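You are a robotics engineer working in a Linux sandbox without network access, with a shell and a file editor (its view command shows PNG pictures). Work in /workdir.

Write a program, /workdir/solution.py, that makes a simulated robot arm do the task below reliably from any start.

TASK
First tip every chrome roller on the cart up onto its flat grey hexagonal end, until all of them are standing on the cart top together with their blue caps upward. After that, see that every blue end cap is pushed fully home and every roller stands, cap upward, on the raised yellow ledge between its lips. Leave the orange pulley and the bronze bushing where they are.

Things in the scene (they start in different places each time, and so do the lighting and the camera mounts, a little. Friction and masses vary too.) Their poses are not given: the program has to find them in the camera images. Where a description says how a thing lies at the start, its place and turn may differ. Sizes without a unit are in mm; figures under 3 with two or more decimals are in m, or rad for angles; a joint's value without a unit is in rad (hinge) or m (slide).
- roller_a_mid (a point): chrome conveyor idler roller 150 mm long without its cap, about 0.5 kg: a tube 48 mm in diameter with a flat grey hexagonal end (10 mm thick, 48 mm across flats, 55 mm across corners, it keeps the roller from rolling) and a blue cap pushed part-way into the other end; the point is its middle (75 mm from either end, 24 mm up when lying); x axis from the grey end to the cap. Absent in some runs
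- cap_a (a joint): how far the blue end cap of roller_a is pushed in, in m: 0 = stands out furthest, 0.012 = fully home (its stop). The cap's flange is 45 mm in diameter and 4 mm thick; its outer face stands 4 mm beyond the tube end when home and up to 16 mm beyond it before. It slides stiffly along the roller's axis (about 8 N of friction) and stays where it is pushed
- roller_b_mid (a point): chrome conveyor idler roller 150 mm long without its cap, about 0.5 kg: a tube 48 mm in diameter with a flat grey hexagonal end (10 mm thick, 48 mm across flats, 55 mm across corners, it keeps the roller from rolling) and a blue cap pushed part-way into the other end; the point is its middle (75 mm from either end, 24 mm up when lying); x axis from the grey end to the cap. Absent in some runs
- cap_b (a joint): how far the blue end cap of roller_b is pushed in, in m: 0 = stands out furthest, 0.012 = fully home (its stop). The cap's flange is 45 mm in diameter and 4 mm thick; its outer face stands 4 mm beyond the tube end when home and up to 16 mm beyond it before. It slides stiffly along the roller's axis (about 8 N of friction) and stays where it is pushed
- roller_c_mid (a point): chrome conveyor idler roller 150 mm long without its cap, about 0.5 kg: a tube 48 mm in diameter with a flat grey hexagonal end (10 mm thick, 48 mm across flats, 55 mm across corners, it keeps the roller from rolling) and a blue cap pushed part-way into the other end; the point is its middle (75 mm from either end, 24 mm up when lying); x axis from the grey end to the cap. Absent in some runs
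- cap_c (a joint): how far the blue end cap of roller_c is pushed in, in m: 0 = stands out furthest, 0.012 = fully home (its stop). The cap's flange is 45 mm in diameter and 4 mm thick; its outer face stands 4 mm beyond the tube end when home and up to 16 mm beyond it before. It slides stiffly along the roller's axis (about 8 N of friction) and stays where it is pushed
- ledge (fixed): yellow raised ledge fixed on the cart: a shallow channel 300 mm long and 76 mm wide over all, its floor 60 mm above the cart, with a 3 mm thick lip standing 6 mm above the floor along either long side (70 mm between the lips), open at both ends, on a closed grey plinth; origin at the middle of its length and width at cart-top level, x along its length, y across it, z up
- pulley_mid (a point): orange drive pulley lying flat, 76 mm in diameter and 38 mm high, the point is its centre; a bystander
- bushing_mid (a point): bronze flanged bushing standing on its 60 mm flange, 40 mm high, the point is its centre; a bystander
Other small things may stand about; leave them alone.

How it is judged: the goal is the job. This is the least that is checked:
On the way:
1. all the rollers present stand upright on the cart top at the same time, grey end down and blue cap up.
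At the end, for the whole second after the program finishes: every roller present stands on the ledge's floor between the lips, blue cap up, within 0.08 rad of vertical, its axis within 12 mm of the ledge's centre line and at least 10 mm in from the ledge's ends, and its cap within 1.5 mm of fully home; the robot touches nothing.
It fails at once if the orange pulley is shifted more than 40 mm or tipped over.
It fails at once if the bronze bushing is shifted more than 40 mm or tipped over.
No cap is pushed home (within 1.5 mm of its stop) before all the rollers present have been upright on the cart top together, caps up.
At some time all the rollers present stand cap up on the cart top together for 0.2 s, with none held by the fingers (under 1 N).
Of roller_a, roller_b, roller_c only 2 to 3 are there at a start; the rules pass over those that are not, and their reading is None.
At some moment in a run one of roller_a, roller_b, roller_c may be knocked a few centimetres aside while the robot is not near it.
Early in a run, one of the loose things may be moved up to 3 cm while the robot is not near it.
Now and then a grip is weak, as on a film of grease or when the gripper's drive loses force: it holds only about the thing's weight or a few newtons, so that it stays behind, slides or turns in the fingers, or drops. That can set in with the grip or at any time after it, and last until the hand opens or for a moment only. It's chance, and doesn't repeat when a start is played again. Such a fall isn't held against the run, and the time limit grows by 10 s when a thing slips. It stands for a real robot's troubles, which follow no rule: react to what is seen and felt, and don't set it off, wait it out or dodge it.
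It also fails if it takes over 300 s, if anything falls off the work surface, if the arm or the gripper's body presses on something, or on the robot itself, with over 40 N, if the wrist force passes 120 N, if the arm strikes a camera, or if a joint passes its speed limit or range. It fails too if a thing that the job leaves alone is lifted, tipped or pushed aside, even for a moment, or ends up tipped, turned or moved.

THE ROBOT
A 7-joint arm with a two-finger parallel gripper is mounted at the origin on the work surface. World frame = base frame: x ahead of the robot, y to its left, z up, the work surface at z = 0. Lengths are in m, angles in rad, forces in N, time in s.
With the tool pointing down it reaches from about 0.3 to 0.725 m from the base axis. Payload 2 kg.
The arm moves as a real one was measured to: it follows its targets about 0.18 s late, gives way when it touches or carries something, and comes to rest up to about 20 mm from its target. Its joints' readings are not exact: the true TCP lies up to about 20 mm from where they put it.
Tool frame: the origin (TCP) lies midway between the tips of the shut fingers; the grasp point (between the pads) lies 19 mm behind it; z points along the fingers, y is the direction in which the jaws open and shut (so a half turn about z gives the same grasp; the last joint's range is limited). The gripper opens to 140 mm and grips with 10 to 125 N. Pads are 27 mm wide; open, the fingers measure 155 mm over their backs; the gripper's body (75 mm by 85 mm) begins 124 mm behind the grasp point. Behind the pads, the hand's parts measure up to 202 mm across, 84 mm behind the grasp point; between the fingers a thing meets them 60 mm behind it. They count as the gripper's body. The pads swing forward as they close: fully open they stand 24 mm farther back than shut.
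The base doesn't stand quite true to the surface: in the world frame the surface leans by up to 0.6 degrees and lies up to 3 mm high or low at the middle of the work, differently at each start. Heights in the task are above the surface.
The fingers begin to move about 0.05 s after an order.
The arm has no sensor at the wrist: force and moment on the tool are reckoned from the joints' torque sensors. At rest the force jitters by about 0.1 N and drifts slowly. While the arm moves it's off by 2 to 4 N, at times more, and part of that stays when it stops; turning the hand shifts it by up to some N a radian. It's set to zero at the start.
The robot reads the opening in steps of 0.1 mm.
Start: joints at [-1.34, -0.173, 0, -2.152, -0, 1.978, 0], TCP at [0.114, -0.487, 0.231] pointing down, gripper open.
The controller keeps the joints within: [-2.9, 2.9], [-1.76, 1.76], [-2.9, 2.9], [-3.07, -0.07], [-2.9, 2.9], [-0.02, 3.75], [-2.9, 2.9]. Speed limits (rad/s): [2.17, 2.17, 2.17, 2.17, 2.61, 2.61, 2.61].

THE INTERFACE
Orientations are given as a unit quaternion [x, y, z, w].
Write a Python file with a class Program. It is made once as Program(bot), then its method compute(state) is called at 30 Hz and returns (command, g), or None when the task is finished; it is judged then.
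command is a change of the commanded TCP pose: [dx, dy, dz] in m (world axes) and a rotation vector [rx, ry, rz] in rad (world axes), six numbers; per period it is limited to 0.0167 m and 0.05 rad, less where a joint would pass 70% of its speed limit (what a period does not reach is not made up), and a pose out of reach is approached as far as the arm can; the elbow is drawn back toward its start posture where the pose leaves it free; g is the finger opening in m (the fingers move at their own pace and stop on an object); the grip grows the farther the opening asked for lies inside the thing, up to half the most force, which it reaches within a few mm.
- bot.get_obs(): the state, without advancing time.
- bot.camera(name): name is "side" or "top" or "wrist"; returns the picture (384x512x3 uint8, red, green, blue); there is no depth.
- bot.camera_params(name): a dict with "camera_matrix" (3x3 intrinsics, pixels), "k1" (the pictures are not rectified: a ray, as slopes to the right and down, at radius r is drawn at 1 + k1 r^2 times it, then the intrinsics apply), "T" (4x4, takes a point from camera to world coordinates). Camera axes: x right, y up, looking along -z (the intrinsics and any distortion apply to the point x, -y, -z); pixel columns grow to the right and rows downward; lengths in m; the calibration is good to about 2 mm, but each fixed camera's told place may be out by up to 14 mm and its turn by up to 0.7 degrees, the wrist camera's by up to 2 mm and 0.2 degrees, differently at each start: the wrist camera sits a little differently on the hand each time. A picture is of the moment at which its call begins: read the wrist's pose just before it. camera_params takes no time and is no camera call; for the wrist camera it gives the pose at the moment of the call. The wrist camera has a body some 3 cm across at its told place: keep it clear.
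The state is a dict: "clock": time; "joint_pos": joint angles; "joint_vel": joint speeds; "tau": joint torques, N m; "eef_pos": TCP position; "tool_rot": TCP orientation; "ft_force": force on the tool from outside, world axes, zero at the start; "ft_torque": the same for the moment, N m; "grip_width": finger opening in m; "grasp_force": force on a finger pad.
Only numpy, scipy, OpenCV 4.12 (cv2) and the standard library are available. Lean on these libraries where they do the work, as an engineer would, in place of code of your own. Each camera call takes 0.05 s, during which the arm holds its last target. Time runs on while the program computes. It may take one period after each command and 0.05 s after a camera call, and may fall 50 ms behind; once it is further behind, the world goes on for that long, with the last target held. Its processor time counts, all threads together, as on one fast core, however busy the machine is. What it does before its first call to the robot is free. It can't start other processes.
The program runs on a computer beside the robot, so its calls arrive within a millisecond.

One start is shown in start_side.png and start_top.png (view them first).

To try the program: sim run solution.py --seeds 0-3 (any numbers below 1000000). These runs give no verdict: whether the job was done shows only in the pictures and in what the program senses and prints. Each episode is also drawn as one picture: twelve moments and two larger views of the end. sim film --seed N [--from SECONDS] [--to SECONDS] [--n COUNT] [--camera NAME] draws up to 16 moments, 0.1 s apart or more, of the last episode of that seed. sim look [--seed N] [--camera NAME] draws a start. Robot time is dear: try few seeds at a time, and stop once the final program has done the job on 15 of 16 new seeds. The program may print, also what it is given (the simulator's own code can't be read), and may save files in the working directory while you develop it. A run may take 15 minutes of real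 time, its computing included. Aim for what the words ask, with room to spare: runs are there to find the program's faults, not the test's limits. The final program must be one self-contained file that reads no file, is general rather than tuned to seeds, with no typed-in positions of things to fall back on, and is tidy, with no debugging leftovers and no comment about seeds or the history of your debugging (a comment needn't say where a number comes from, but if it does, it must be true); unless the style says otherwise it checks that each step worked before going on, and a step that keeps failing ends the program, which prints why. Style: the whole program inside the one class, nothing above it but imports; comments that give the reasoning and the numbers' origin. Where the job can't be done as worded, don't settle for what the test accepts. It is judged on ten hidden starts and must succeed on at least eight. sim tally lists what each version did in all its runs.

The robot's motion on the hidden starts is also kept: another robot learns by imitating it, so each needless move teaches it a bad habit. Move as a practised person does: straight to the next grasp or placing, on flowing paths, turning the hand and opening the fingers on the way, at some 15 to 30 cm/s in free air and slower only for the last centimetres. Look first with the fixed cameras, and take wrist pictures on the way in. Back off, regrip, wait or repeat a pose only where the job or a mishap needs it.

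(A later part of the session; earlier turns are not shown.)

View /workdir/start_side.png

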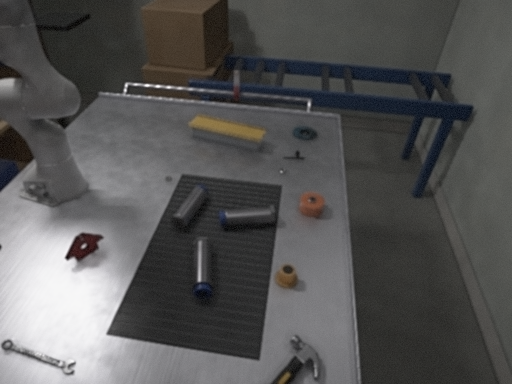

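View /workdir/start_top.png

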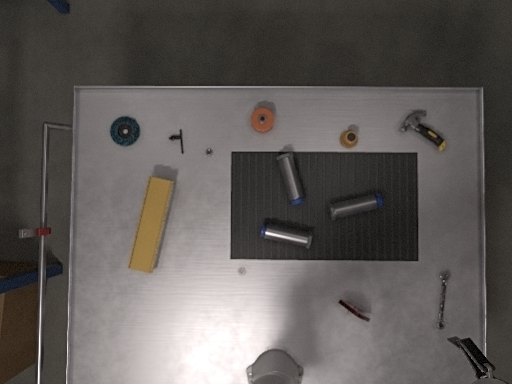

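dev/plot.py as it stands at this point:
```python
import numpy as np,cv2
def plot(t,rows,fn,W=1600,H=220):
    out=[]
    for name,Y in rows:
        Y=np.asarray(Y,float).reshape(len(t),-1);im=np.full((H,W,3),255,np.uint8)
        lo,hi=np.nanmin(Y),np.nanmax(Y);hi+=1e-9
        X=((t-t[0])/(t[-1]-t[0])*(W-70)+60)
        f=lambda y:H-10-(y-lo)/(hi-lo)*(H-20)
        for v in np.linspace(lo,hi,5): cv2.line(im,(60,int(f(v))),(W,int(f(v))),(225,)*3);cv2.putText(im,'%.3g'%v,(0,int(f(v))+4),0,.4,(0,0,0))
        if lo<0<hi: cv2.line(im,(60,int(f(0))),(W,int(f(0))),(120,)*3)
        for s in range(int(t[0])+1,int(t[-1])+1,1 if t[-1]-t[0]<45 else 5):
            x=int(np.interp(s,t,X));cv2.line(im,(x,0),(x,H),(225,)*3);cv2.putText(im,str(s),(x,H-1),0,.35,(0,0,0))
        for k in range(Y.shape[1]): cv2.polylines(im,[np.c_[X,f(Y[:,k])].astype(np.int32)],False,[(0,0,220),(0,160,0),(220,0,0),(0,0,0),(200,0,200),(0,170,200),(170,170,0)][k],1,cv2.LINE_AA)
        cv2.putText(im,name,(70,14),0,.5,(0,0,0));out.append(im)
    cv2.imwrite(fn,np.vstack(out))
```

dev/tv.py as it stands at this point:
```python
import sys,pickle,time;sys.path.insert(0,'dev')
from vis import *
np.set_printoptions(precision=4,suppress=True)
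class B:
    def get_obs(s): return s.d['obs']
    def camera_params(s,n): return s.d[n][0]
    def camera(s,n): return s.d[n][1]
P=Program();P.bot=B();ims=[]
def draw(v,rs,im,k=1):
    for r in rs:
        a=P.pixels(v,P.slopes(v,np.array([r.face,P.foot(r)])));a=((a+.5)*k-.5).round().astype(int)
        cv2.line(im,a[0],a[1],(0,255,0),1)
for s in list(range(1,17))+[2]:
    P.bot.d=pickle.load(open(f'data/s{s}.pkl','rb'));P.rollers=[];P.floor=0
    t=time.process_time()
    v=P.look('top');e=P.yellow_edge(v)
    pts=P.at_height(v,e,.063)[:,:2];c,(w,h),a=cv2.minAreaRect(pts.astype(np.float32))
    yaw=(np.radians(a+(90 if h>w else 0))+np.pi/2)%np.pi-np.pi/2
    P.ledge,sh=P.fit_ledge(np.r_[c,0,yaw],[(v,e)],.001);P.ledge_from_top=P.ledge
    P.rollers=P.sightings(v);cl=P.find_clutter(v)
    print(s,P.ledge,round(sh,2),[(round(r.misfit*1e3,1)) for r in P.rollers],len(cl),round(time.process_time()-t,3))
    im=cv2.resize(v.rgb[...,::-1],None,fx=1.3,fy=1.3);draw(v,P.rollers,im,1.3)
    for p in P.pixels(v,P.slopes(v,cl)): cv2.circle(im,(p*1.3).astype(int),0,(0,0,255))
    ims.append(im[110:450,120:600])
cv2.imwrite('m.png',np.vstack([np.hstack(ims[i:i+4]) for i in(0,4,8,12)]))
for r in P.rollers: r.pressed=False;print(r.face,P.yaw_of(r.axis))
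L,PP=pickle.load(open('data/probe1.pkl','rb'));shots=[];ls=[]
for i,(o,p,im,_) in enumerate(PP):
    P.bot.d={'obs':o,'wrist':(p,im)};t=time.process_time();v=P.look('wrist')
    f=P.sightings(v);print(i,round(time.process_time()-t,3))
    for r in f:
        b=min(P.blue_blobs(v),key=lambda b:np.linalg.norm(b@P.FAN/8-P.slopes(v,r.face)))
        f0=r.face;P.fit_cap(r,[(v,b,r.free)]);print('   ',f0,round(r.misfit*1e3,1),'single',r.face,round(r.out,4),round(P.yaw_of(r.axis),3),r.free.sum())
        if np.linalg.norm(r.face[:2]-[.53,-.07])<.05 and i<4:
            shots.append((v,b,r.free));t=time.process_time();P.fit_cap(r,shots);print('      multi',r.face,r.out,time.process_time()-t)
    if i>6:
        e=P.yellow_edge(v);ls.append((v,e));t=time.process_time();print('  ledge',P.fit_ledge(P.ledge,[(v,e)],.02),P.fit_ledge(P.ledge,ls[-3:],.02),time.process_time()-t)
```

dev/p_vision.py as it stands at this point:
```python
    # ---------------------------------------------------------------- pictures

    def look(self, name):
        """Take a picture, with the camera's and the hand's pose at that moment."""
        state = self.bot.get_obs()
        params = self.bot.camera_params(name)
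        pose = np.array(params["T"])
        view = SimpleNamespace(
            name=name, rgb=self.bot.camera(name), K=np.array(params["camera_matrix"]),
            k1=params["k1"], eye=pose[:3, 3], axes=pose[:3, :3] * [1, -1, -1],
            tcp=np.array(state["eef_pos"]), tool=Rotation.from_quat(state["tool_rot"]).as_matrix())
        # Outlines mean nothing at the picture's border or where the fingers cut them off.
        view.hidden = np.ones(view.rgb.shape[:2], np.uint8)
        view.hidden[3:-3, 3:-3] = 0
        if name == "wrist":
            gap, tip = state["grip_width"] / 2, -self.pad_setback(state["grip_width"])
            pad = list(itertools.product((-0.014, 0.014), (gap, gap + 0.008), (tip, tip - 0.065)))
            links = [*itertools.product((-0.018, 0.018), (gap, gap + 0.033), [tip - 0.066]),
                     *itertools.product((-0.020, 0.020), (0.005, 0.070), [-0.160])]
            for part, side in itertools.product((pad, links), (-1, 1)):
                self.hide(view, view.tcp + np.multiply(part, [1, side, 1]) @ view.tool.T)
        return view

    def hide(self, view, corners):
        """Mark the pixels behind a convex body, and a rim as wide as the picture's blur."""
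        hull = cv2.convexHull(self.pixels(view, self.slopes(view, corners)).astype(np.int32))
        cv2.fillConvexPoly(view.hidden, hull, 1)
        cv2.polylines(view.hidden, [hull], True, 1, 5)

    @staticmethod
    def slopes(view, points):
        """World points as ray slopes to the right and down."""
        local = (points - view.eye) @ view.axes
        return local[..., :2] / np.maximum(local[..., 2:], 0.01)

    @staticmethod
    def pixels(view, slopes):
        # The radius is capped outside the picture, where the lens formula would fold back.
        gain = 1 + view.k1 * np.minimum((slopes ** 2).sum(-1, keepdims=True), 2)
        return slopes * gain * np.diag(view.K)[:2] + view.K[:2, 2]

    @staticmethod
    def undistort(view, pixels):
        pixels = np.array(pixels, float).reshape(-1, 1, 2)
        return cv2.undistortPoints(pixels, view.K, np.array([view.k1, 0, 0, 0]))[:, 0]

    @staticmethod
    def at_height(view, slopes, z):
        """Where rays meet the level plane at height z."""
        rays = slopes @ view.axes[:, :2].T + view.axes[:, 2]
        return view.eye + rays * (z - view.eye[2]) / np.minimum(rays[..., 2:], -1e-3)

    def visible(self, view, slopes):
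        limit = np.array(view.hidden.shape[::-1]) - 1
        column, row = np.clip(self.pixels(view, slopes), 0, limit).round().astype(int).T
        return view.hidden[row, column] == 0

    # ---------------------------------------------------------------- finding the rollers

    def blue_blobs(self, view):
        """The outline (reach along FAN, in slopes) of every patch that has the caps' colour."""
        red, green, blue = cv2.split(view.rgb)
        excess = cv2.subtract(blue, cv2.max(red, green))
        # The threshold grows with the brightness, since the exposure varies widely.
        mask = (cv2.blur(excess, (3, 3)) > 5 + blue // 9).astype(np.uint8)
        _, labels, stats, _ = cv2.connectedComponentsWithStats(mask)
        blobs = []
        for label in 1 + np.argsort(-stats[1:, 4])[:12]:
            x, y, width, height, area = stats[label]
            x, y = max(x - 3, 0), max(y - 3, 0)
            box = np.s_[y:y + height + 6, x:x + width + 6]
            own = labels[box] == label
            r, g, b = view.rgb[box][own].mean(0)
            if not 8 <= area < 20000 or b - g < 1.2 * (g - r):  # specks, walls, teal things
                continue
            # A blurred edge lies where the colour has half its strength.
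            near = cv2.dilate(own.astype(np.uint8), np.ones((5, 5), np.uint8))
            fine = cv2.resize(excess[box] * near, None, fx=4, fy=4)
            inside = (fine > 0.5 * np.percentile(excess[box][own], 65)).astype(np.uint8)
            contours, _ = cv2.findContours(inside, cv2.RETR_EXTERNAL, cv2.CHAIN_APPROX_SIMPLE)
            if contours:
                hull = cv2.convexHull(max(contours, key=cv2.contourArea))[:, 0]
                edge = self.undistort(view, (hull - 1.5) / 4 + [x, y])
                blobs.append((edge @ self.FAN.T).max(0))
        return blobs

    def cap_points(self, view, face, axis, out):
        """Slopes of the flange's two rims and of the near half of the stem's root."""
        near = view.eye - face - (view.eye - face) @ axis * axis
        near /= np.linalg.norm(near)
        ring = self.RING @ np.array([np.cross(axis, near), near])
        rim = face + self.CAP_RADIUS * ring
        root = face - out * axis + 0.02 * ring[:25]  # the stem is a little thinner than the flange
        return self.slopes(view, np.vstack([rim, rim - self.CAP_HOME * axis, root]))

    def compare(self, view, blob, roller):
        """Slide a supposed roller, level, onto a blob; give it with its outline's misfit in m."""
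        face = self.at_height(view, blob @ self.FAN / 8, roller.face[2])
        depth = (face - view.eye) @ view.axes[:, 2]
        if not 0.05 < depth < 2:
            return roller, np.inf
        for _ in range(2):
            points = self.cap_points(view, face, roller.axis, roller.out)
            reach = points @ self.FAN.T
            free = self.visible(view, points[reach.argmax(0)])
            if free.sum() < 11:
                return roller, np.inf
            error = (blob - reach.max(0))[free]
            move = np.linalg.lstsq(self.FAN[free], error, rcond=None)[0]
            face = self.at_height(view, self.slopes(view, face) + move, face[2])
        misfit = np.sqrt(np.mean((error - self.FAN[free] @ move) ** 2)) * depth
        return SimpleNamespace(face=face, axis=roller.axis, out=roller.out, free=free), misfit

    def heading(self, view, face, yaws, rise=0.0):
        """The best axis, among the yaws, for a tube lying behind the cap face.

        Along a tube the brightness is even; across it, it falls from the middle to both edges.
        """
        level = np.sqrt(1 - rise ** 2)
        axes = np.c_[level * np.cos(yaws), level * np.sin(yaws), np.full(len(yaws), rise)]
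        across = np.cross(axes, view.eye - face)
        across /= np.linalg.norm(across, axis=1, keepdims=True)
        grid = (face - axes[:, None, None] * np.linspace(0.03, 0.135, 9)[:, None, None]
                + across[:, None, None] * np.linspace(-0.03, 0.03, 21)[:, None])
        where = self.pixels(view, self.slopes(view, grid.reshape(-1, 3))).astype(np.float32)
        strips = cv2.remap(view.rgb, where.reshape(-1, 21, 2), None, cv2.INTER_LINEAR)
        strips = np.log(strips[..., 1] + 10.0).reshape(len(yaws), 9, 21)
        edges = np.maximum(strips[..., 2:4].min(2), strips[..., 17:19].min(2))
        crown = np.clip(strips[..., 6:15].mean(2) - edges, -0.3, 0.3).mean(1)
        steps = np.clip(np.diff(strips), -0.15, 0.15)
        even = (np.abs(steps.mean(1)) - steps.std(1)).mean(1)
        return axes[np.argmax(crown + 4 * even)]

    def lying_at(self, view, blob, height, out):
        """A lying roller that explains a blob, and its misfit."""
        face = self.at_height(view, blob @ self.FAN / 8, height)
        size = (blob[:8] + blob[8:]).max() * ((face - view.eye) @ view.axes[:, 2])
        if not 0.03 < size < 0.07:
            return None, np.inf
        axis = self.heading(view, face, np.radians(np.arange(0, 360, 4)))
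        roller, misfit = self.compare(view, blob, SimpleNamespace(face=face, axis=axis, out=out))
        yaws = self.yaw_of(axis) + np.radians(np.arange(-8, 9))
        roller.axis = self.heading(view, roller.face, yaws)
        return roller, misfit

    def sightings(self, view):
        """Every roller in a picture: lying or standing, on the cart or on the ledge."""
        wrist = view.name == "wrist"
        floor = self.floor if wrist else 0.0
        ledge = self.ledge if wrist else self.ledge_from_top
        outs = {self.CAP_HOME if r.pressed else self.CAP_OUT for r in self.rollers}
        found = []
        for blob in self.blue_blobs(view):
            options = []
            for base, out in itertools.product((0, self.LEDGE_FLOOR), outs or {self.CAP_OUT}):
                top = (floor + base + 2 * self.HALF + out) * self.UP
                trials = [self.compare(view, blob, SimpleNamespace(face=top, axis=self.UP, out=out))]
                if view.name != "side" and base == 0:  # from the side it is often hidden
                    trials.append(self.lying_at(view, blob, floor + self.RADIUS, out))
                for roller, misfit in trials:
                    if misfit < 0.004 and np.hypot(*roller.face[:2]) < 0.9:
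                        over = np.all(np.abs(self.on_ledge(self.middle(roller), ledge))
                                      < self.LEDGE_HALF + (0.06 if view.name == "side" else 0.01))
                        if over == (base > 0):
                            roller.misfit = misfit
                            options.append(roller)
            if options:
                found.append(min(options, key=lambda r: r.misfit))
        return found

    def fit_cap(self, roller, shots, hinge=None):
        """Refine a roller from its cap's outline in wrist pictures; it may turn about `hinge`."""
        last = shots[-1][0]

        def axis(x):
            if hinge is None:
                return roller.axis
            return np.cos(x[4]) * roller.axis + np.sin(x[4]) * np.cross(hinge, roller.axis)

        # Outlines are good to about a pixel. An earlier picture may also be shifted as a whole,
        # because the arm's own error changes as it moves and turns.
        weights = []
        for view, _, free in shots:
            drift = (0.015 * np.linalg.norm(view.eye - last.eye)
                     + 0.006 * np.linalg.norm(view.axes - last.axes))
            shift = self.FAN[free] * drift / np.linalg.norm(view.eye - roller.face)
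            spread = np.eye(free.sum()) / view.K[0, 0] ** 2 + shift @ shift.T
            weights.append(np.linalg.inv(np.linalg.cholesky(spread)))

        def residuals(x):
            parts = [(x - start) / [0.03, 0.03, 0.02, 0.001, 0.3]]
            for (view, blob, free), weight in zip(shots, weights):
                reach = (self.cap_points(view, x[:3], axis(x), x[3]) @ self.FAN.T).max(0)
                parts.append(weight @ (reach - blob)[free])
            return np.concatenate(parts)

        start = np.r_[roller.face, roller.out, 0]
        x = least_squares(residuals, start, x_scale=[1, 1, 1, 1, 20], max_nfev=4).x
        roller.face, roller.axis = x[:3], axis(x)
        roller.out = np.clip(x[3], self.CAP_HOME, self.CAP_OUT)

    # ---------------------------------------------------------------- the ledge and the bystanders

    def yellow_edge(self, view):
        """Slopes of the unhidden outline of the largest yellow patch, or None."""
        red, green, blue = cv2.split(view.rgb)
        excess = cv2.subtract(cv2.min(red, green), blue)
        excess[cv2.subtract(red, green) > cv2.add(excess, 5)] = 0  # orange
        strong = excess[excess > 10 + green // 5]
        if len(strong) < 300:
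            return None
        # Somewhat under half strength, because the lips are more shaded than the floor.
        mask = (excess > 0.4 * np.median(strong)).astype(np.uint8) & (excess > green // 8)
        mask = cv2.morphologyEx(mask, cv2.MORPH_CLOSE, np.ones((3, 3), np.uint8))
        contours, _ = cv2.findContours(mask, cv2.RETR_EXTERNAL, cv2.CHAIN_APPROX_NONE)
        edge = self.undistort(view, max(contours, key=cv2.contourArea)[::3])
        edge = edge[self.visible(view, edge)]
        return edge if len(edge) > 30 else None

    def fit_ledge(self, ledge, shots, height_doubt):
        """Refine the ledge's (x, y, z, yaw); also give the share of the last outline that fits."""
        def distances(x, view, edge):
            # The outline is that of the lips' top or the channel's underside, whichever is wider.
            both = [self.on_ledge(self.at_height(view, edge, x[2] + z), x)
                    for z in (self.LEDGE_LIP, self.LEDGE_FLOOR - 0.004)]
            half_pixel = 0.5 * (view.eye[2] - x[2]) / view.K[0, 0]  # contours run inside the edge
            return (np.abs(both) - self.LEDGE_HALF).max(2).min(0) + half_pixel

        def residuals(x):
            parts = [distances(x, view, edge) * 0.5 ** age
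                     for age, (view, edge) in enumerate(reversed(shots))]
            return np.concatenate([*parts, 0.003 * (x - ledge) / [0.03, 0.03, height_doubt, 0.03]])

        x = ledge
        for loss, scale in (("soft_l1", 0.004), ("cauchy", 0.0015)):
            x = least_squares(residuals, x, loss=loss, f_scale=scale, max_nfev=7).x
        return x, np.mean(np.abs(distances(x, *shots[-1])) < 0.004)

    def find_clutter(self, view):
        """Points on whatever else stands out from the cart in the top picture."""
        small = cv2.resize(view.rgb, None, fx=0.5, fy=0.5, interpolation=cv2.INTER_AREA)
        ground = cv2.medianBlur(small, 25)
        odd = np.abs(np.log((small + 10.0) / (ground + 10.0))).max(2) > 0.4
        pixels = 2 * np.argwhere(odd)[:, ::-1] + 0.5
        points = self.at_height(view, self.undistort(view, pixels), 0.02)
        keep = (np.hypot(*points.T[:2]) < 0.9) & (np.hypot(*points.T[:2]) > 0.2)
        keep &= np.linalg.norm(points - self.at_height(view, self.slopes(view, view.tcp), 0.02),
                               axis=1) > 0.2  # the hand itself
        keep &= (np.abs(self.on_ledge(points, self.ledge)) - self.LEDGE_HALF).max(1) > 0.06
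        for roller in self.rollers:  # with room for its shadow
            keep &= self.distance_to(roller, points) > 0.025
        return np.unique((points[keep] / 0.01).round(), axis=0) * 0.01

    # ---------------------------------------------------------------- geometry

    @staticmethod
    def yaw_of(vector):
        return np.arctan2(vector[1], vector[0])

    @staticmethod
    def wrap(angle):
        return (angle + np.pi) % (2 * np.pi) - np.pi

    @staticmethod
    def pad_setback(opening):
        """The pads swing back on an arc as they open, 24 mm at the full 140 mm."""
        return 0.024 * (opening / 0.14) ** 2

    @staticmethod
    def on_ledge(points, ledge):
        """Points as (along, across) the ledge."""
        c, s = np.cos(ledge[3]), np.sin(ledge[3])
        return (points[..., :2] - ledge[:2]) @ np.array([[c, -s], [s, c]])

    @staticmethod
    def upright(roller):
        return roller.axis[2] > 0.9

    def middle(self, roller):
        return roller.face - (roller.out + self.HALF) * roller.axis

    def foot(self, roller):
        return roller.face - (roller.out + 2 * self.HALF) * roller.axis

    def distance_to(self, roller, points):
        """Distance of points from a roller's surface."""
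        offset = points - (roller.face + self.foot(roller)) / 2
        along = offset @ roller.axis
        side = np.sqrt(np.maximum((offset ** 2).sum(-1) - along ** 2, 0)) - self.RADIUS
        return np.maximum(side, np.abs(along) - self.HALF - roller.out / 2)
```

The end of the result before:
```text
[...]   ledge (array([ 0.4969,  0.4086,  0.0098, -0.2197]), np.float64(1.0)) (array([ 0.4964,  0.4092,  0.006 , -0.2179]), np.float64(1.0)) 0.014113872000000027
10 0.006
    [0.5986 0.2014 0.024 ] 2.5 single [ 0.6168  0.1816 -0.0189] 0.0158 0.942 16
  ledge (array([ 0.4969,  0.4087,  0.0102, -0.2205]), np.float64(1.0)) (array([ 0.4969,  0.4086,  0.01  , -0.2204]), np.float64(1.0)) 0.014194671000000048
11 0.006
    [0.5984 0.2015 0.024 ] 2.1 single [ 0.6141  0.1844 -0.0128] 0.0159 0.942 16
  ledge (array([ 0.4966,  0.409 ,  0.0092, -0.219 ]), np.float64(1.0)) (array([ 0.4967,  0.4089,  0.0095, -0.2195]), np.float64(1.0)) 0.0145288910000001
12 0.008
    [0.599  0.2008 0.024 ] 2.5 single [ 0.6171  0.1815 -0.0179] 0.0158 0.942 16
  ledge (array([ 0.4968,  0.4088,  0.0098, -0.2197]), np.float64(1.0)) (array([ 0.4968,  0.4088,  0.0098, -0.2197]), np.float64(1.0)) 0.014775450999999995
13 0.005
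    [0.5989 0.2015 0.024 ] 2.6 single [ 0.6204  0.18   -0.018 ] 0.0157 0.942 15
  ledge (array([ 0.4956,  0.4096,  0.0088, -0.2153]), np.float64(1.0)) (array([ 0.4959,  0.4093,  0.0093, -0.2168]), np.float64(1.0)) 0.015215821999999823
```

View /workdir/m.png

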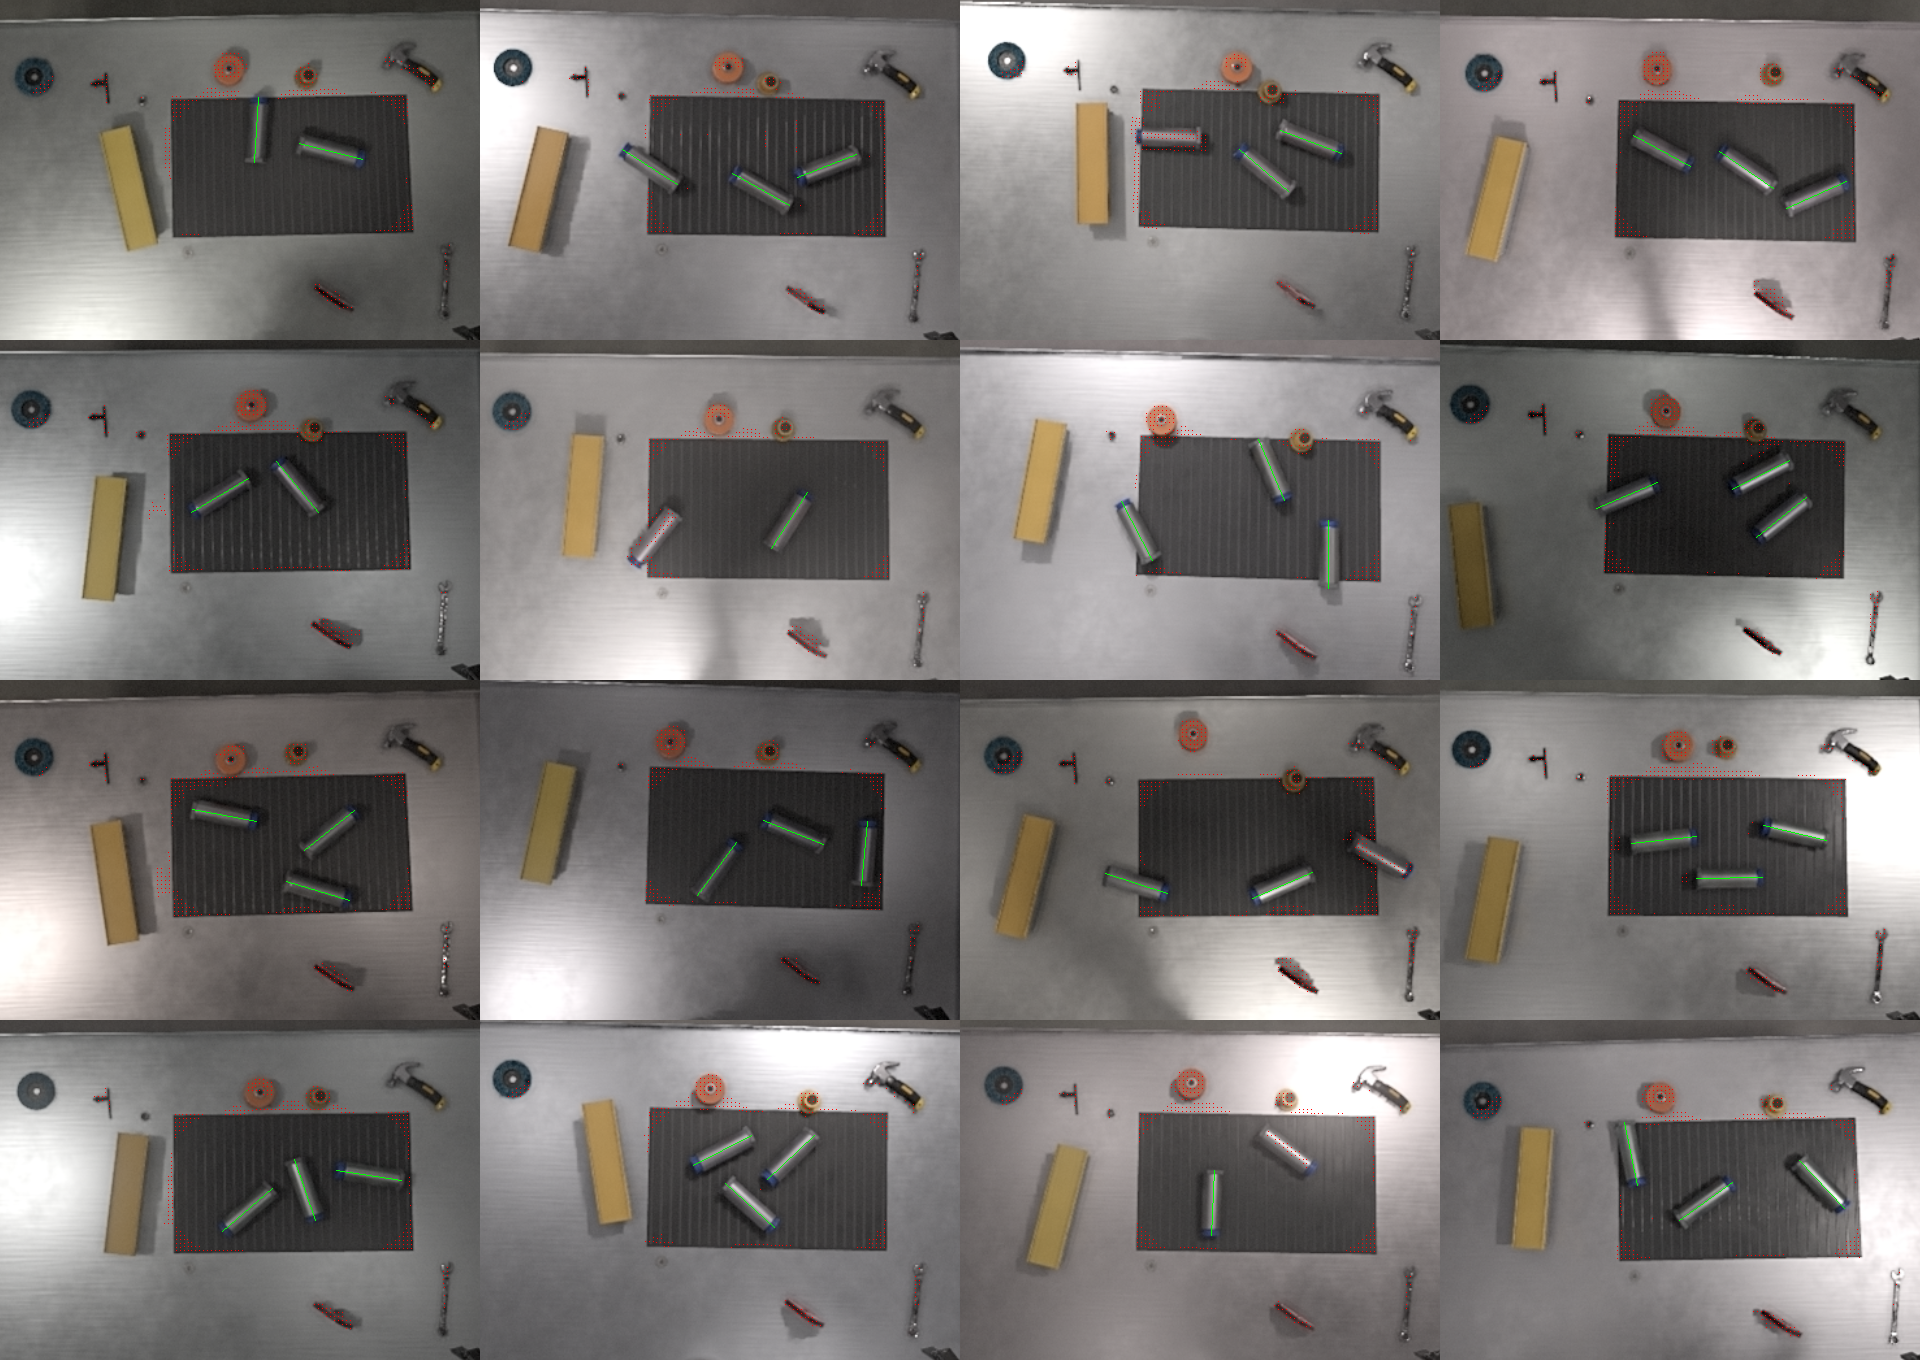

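```bash
cd /workdir; cat > dev/tf.py <<'E'
exec(open('dev/tv.py').read().split('for s in list')[0])
L,PP=pickle.load(open('data/probe1.pkl','rb'));V=[]
for i,(o,p,im,_) in enumerate(PP):
    P.bot.d={'obs':o,'wrist':(p,im)};V.append(P.look('wrist'))
def tex(v):
    g=np.log(v.rgb[...,1].astype(np.float32)+10)
    d=cv2.GaussianBlur(g,None,1)-cv2.GaussianBlur(g,None,3)
    return np.clip(d,-.04,.04)*(1-v.hidden)
for a,b in[(0,3),(2,3),(0,2),(3,4),(4,5),(5,6),(4,6),(6,7),(7,8),(8,13)]:
    t=time.process_time()
    A,Bv=V[a],V[b];ta,tb=tex(A),tex(Bv)
    px=np.mgrid[6:506:6,6:300:5].reshape(2,-1).T;sl=P.undistort(Bv,px);val=tb[px[:,1],px[:,0]]
    k=(np.abs(val)>.008)&(np.linalg.norm(P.at_height(Bv,sl,0)[:,:2]-Bv.tcp[:2],axis=1)<.3);sl,val=sl[k],val[k]
    zs=np.arange(-.03,.06,.002)
    w=np.array([P.pixels(A,P.slopes(A,P.at_height(Bv,sl,z))) for z in zs],np.float32)
    s=cv2.remap(ta,w,None,cv2.INTER_LINEAR);c=s@val/np.linalg.norm(s,axis=1)/np.linalg.norm(val)
    print(a,b,len(val),round(np.linalg.norm(A.eye-Bv.eye),3),round(zs[c.argmax()],3),(c[::2]*100).astype(int),round(time.process_time()-t,3))
E
OMP_NUM_THREADS=1 python3 dev/tf.py
```

```text
0 3 1788 0.136 0.012 [28 29 30 32 34 36 38 41 43 45 46 46 45 44 42 40 39 38 37 36 35 33 31] 0.01
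2 3 1788 0.089 0.02 [38 40 42 43 46 48 51 54 57 60 62 63 63 63 62 61 58 57 55 53 52 51 50] 0.009
0 2 1394 0.049 0.014 [78 80 81 83 84 85 86 87 87 88 88 88 88 88 87 86 85 83 82 80 77 75 72] 0.008
3 4 2577 0.137 0.044 [  5   4   3   2   3   4   4   1  -3  -8 -13 -17 -16 -15 -10  -4   0   2
   5   6   5   4   2] 0.012
4 5 2229 0.24 0.008 [  5   2   1  -1  -3  -4 -12 -19   5  39  41   3 -31 -20  10  10 -11  -7
  16  12  -1  -5  -3] 0.011
5 6 1781 0.304 0.014 [  4   8  10   3  -6 -12 -24 -24 -23  -2  24  34  18  -5  -7   1   0   6
  11   3  -2  -6  -4] 0.009
4 6 1781 0.099 -0.016 [37 39 40 40 40 38 34 29 23 18 13  9  6  5  4  3  2  0 -1 -1 -1 -2 -4] 0.009
6 7 1471 0.214 -0.008 [ -1  -8  -4   5  23  41  38  20   3 -11 -13  -2  12  17   8   0   5  21
  31  24   6  -8  -7] 0.008
7 8 1177 0.143 -0.002 [-4 -2  1  7 12 18 21 23 22 20 19 18 18 20 21 21 18 11  2 -4 -7 -3  5] 0.007
8 13 1511 0.058 0.014 [37 41 45 48 52 55 58 61 63 64 65 66 66 65 64 63 62 60 58 55 53 50 47] 0.008
```

```bash
cd /workdir; cat > dev/te.py <<'E'
exec(open('dev/tv.py').read().split('for s in list')[0])
from plot import plot
L,PP=pickle.load(open('data/probe1.pkl','rb'));P.rollers=[];P.floor=.01;P.ledge=np.array([.49,.41,0,-.2]);ims=[];G=[]
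for i,(o,p,im,_) in enumerate(PP[:9]):
    P.bot.d={'obs':o,'wrist':(p,im)};v=P.look('wrist')
    if i==1: continue
    for r in P.sightings(v):
        ac=np.cross(r.axis,v.eye-r.face);ac/=np.linalg.norm(ac);nr=np.cross(ac,r.axis)
        s=np.arange(-.02,.2,.0005);t=np.arange(-.035,.035,.0005)
        g=r.face-s[:,None,None]*r.axis+t[:,None]*ac
        st=cv2.remap(v.rgb,P.pixels(v,P.slopes(v,g)).astype(np.float32),None,cv2.INTER_CUBIC)
        lg=np.log(st[...,1]+10.);d=np.abs(cv2.blur(np.gradient(lg,axis=1),(1,40)))
        e=np.dstack([np.clip(d*3000,0,255).astype(np.uint8)]*3);e[::8,[22,118]]=(0,0,255)
        ims.append(np.vstack([np.clip(st[...,::-1]*(110/st.mean()),0,255).astype(np.uint8),e]))
cv2.imwrite('m.png',np.hstack(ims))
E
python3 dev/te.py
```

View /workdir/m.png

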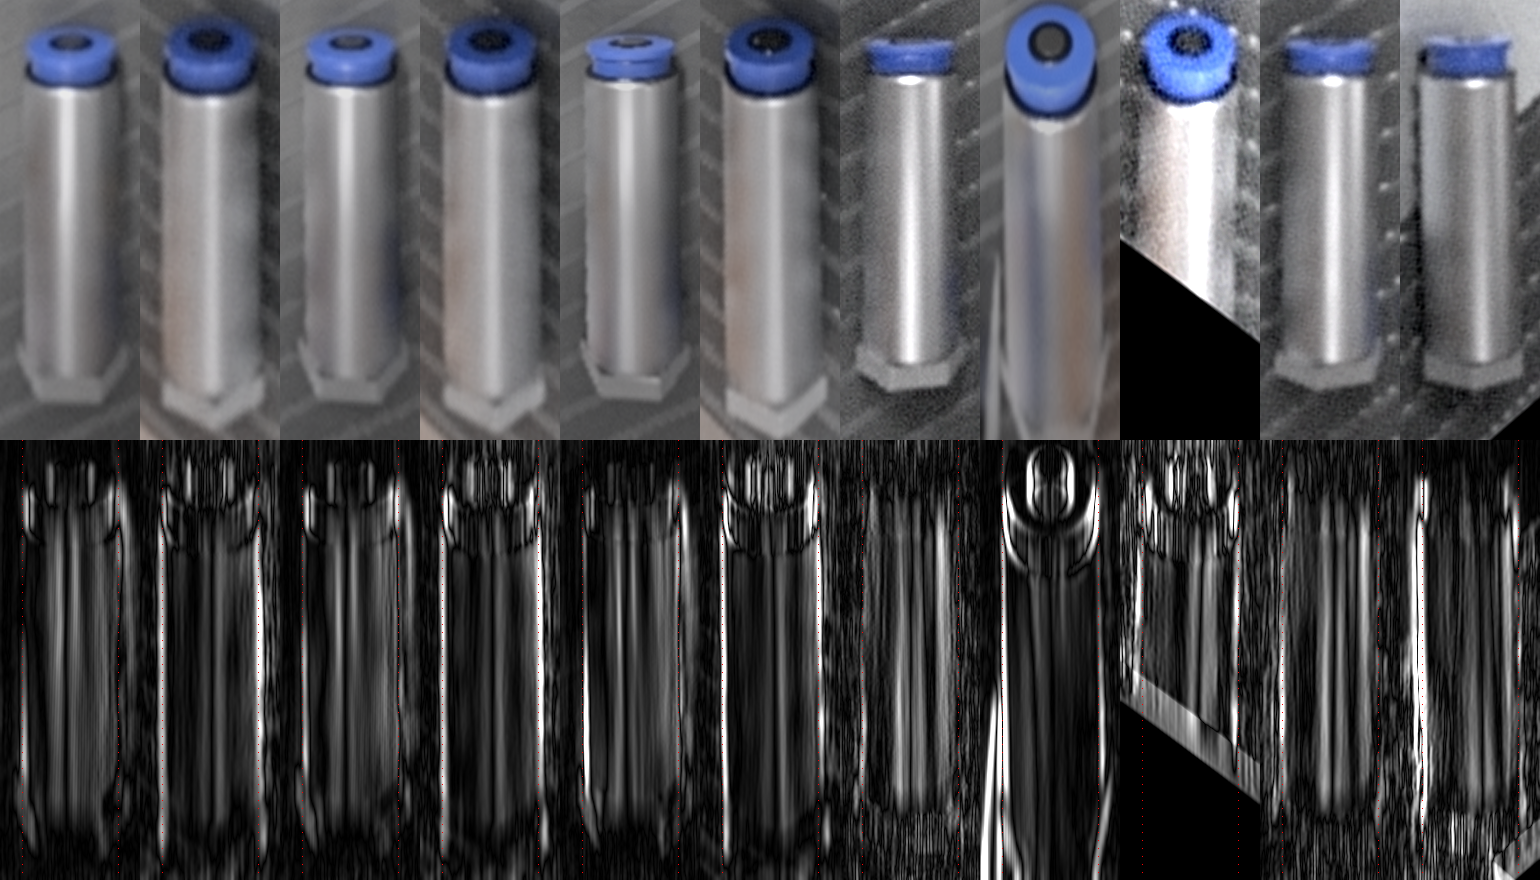

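```bash
cd /workdir; cat > dev/te.py <<'E'
exec(open('dev/tv.py').read().split('for s in list')[0])
L,PP=pickle.load(open('data/probe1.pkl','rb'));P.rollers=[];P.floor=.0;P.ledge=np.array([.49,.41,0,-.2]);ims=[];G=[]
def hl(self,view,roller):
    side=np.cross(self.UP,roller.axis)
    across=np.linspace(-0.022,0.022,23)
    top=np.minimum(self.RADIUS,(self.FOOT_RADIUS-np.abs(across))*np.sqrt(3))
    rim=self.foot(roller)+np.outer(across,side)+np.outer(top,self.UP)
    rises=np.arange(-0.03,0.03,0.001)
    ray=(view.eye-roller.face)/(view.eye-roller.face)[2]
    along=np.array([-.0012,.0012,.0088,.0112])
    grid=rim+rises[:,None,None,None]*ray+along[:,None,None]*roller.axis
    w=self.pixels(view,self.slopes(view,grid)).astype(np.float32).reshape(-1,23,2)
    g=np.log(cv2.remap(view.rgb,w,None,cv2.INTER_LINEAR)[...,1]+10.).reshape(-1,4,23)
    a=np.clip(np.abs(g[:,1]-g[:,0]),0,.2).mean(1);b=np.clip(np.abs(g[:,3]-g[:,2]),0,.2).mean(1)
    sc=a+.5*b
    return round(roller.face[2]+rises[sc.argmax()],4),(sc[::3]*100).astype(int)
for i,(o,p,im,_) in enumerate(PP[:9]):
    P.bot.d={'obs':o,'wrist':(p,im)};v=P.look('wrist')
    for r in P.sightings(v):
        d=v.eye-r.face
        print(i,r.face[:2],round(d@r.axis/np.linalg.norm(d),2),*hl(P,v,r))
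E
python3 dev/te.py
```

```text
0 [ 0.5331 -0.0775] 0.35 0.021 [ 4  5  4  3  3  5  6  8 12 15 14 14  8  7  8 10 10 10 10  7]
0 [ 0.522  -0.2461] 0.49 0.037 [ 2  2  3  3  4  4  6  5  4  3  3  5  8 14 15 15 10  7  8 10]
1 [ 0.5329 -0.0777] 0.34 0.024 [ 5  5  4  4  4  2  3  5 13 18 18 15  5  5  7 11 12 12 10  6]
1 [ 0.5218 -0.2463] 0.49 0.038 [ 2  2  3  4  4  4  5  4  4  5  4  6  9 14 16 16 10  7 10 11]
2 [ 0.5323 -0.0769] 0.32 0.023 [ 5  4  6  7  4  3  2  5 12 20 19  8  5  5  9 12 13  8  7  6]
2 [ 0.5212 -0.2453] 0.49 0.035 [ 1  2  3  4  4  3  5  7  5  4  3  4 10 18 18 11  6  6 10 13]
3 [ 0.5311 -0.0746] 0.19 0.024 [ 3  4  6  7  8  8  8  8  7 16 16  7  7  7 10 10  7  7  7  6]
3 [ 0.5213 -0.2433] 0.5 0.033 [ 0  1  1  1  3  4  3  8  7  4  4  4 14 16  9  7  8 15 14 12]
4 [ 0.5328 -0.0805] 0.08 0.023 [12 13 14  8  4  3  5  7 15 24 24 21 12 11 10 11 16 18 19 16]
5 [ 0.529  -0.0856] 0.69 0.027 [ 1  0  1  1  1  2  3  5  5  4  8 12  6  5  9  5  5  6  6  7]
6 [ 0.5225 -0.2466] 0.57 -0.006 [0 0 0 0 0 0 0 0 0 0 0 0 0 0 0 0 0 0 0 0]
6 [ 0.5347 -0.0789] 0.09 0.023 [ 9 10  7  6  5  6  5  7 14 21 21 20 15 11 12  8 13 15 18 17]
8 [0.5988 0.2014] 0.06 0.024 [10 13 12  8  5  4  5  7 10 16 23 23 22 16 12 11 10 15 16 19]
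```

```bash
cd /workdir; python3 - <<'E'
import re
p='dev/p_vision.py';s=open(p).read()
def rep(a,b):
    global s
    assert a in s,a
    s=s.replace(a,b)
def between(a,b,new):
    global s
    i=s.index(a);j=s.index(b,i);s=s[:i]+new+s[j:]
between("    def cap_points","    def compare",'''    @staticmethod
    def edge_on(view, face, axis):
        """1 for a cap seen edge on, falling to 0 once it is turned 30 degrees to the camera."""
        ray = view.eye - face
        return min(max(1 - 2 * (ray @ axis) / np.linalg.norm(ray), 0), 1)

    def cap_points(self, view, face, axis, out):
        """Slopes of the flange's two rims and of the near half of the stem's root."""
        near = view.eye - face - (view.eye - face) @ axis * axis
        near /= np.linalg.norm(near)
        ring = self.RING @ np.array([np.cross(axis, near), near])
        ring *= 1 - 0.1 * self.edge_on(view, face, axis)  # edge on, its shaded sides fade out
        rim = face + self.CAP_RADIUS * ring
        root = face - out * axis + 0.02 * ring[:25]  # the stem is a little thinner than the flange
        return self.slopes(view, np.vstack([rim, rim - self.CAP_HOME * axis, root]))

''')
rep("        return SimpleNamespace(face=face, axis=roller.axis, out=roller.out, free=free), misfit",
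"        shot = (view, blob, free)\n        return SimpleNamespace(face=face, axis=roller.axis, out=roller.out, shot=shot), misfit")
between("    def heading","        across = np.cross(axes",'''    def heading(self, view, face, yaws):
        """The best axis, among the yaws, for a tube lying behind the cap face, and its score.

        Along a tube the brightness is even; across it, it falls from the middle to both edges.
        """
        axes = np.c_[np.cos(yaws), np.sin(yaws), np.zeros(len(yaws))]
''')
rep("        return axes[np.argmax(crown + 4 * even)]","        score = crown + 4 * even\n        return axes[score.argmax()], score.max()")
rep("        axis = self.heading(view, face, np.rad","        axis, _ = self.heading(view, face, np.rad")
rep("        roller.axis = self.heading(view, roller.face, yaws)\n        return roller, misfit","        roller.axis, score = self.heading(view, roller.face, yaws)\n        roller.score=score\n        return roller, misfit")
rep("misfit < 0.004 and","misfit < 0.005 and")
between("    def fit_cap","        def axis(x)",'''    def height_from_length(self, view, roller):
        """The height of a lying roller's axis: where its hexagonal end falls on edges."""
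        across = np.linspace(-0.022, 0.022, 23)
        above = np.minimum(self.RADIUS, (self.FOOT_RADIUS - np.abs(across)) * np.sqrt(3))
        rim = (self.foot(roller) + np.outer(across, np.cross(self.UP, roller.axis))
               + np.outer(above, self.UP))
        heights = self.floor + self.RADIUS + np.arange(-0.025, 0.0255, 0.001)
        ray = view.eye - roller.face
        moves = np.outer(heights - roller.face[2], ray / ray[2])
        beside_edges = np.outer([-0.0012, 0.0012, 0.0088, 0.0112], roller.axis)  # 10 mm thick
        grid = rim + moves[:, None, None] + beside_edges[:, None]
        steps = np.diff(self.brightness(view, grid), axis=1)[:, ::2]
        return heights[np.argmax(np.minimum(np.abs(steps), 0.2).mean(2) @ [1, 0.6])]

    def fit_cap(self, roller, shots, height, height_doubt, hinge=None):
        """Refine a roller from its cap's outline in wrist pictures; it may turn about `hinge`."""
        last = shots[-1][0]

''')
between("        # Outlines are good","        roller.face, roller.axis = x[:3]",'''        # Outlines are good to about a pixel. An earlier picture may also be shifted as a whole,
        # because the arm's own error changes as it moves, and an edge-on cap's size is doubtful.
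        weights = []
        for view, _, free in shots:
            distance = np.linalg.norm(view.eye - roller.face)
            drift = (0.015 * np.linalg.norm(view.eye - last.eye)
                     + 0.006 * np.linalg.norm(view.axes - last.axes))
            shift = self.FAN[free] * drift / distance
            size = 0.002 * self.edge_on(view, roller.face, roller.axis) / distance
            spread = np.eye(free.sum()) / view.K[0, 0] ** 2 + shift @ shift.T + size ** 2
            weights.append(np.linalg.inv(np.linalg.cholesky(spread)))

        def residuals(x):
            parts = [(x - start) / [0.03, 0.03, height_doubt, 0.003, 0.3]]
            for (view, blob, free), weight in zip(shots, weights):
                reach = (self.cap_points(view, x[:3], axis(x), x[3]) @ self.FAN.T).max(0)
                parts.append(weight @ (reach - blob)[free])
            return np.concatenate(parts)

        start = np.r_[self.at_height(last, self.slopes(last, roller.face), height), roller.out, 0]
        x = least_squares(residuals, start, x_scale=[1, 1, 1, 1, 20], max_nfev=4).x
''')
rep('''        where = self.pixels(view, self.slopes(view, grid.reshape(-1, 3))).astype(np.float32)
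        strips = cv2.remap(view.rgb, where.reshape(-1, 21, 2), None, cv2.INTER_LINEAR)
        strips = np.log(strips[..., 1] + 10.0).reshape(len(yaws), 9, 21)
''','''        strips = self.brightness(view, grid)
''')
rep("    def visible(self",'''    def brightness(self, view, points):
        """Log brightness where an array of world points appears."""
        where = self.pixels(view, self.slopes(view, points.reshape(-1, 3))).astype(np.float32)
        colours = cv2.remap(view.rgb, where.reshape(len(points), -1, 2), None, cv2.INTER_LINEAR,
                            borderMode=cv2.BORDER_REPLICATE)
        return np.log(colours[..., 1] + 10.0).reshape(points.shape[:-1])

    def visible(self''')
between("        def residuals(x):\n            parts = [distances","        return x, np.mean",'''        def residuals(x, scale):
            # Stretches of outline made by things in front of the ledge count for little.
            errors = [distances(x, *shot) / scale for shot in reversed(shots)]
            parts = [e / (1 + e ** 2) ** 0.4 * 0.5 ** age for age, e in enumerate(errors)]
            return np.concatenate([*parts, (x - ledge) / [0.02, 0.02, height_doubt, 0.03]])

        x = ledge
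        for scale in (0.015, 0.002):
            x = least_squares(residuals, x, args=(scale,), max_nfev=7).x
''')
between("    def find_clutter","    # ------",'''    def find_clutter(self, view):
        """Points (x, y) on whatever else is coloured, or small and dark, in the top picture."""
        red, green, blue = cv2.split(cv2.blur(view.rgb, (2, 2)))
        most, least = cv2.max(cv2.max(red, green), blue), cv2.min(cv2.min(red, green), blue)
        odd = (most - least > 10 + most // 4) | (green < cv2.medianBlur(green, 11) // 2)
        pixels = 2 * np.argwhere(odd[::2, ::2])[:, ::-1]
        points = self.at_height(view, self.undistort(view, pixels), 0.02)
        keep = (np.abs(self.on_ledge(points, self.ledge)) - self.LEDGE_HALF).max(1) > 0.025
        for roller in self.rollers:  # with room for its shadow
            keep &= self.distance_to(roller, points) > 0.02
        return points[keep, :2]

''')
open(p,'w').write(s)
p='dev/tv.py';s=open(p).read()
rep("[(round(r.misfit*1e3,1)) for r in P.rollers]","*[np.r_[r.face[:2],r.misfit*1e3,getattr(r,'score',9)].round(2) for r in P.rollers]")
rep("P.slopes(v,cl)","P.slopes(v,np.c_[cl,np.full(len(cl),.02)])")
s=s[:s.index("for r in P.rollers: r.pressed")]
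open(p,'w').write(s)
E
cat dev/p_head.py dev/p_vision.py > dev/vis.py; OMP_NUM_THREADS=1 python3 dev/tv.py
```

```text
1 [0.482  0.2699 0.0005 0.2237] 1.0 [ 0.54 -0.32  1.5   0.58] [ 0.7  -0.06  1.96  0.57] [0.31 0.75 3.17 0.04] 929 0.03
2 [ 0.4868  0.4181  0.0002 -0.2084] 1.0 [ 0.52 -0.23  0.8   0.6 ] [ 0.53 -0.06  1.06  0.57] [0.59 0.22 1.86 0.29] 665 0.024
3 [0.5235 0.2541 0.0004 0.044 ] 1.0 [ 0.57 -0.11  1.11  0.53] [0.34 0.64 4.06 9.  ] [ 0.56 -0.38  1.45  0.57] [0.6  0.15 2.97 0.57] 769 0.026
4 [ 0.4563  0.4438  0.0002 -0.2239] 1.0 [0.33 0.66 4.11 9.  ] [ 0.5  -0.43  1.24  0.58] [ 0.54 -0.04  1.49  0.55] [ 0.58 -0.11  1.07  0.66] 1042 0.026
5 [ 0.4581  0.3046  0.0001 -0.1142] 1.0 [0.51 0.09 1.11 0.51] [ 0.64 -0.12  1.31  0.61] [0.33 0.73 2.87 0.08] 723 0.024
6 [ 0.5634  0.3006  0.0005 -0.0581] 1.0 [0.34 0.64 4.49 9.  ] [ 0.58 -0.26  2.48  0.54] [0.39 0.18 3.11 0.51] 729 0.024
7 [ 0.5891  0.3839  0.0002 -0.1278] 1.0 [0.33 0.64 2.67 9.  ] [ 0.51 -0.33  1.19  0.55] [ 0.56 -0.22  1.37  0.55] [0.55 0.18 1.96 0.43] 909 0.027
8 [0.386  0.4629 0.0006 0.139 ] 0.95 [ 0.58 -0.18  1.35  0.7 ] [ 0.46 -0.24  1.18  0.69] [0.6  0.01 1.55 0.61] 441 0.026
9 [0.4735 0.2939 0.0004 0.132 ] 1.0 [ 0.61 -0.06  1.18  0.6 ] [ 0.41 -0.29  2.28  0.53] [ 0.64 -0.32  2.08  0.53] 777 0.027
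10 [ 0.5653  0.3964  0.0002 -0.1829] 1.0 [ 0.59 -0.41  1.31  0.54] [ 0.53 -0.08  1.25  0.47] [ 0.59 -0.15  1.09  0.53] 278 0.025
11 [ 0.454   0.4251  0.0005 -0.23  ] 1.0 [0.41 0.07 1.4  0.29] [ 0.39 -0.14  1.18  0.72] [ 0.46 -0.55  4.23  0.45] [ 0.29  0.72  2.55 -0.02] 1120 0.026
12 [ 0.4105  0.433   0.0003 -0.1647] 0.99 [ 0.59 -0.23  0.99  0.63] [ 0.56 -0.06  1.61  0.51] [ 0.46 -0.23  1.94  0.57] 544 0.025
13 [ 0.5295  0.27    0.     -0.1189] 1.0 [ 0.58 -0.26  0.75  0.55] [0.43 0.03 1.62 0.54] [ 0.45 -0.2   2.1   0.66] [ 0.32  0.82  3.1  -0.04] 336 0.027
14 [0.5705 0.259  0.0004 0.1863] 1.0 [ 0.54 -0.15  1.28  0.61] [0.57 0.04 1.3  0.65] [ 0.42 -0.17  1.18  0.68] [0.34 0.66 3.41 9.  ] 707 0.027
15 [ 0.4731  0.3472  0.0005 -0.2281] 0.99 [ 0.4  -0.04  1.17  0.62] [ 0.58 -0.3   2.58  0.61] 563 0.024
16 [ 0.5447  0.347   0.0004 -0.081 ] 1.0 [0.33 0.64 3.23 9.  ] [0.55 0.09 1.1  0.53] [ 0.55 -0.15  1.16  0.59] [ 0.48 -0.44  2.06  0.58] 963 0.027
2 [ 0.4868  0.4181  0.0002 -0.2084] 1.0 [ 0.52 -0.23  0.8   0.6 ] [ 0.53 -0.06  1.06  0.57] [0.59 0.22 1.86 0.29] 665 0.025
```

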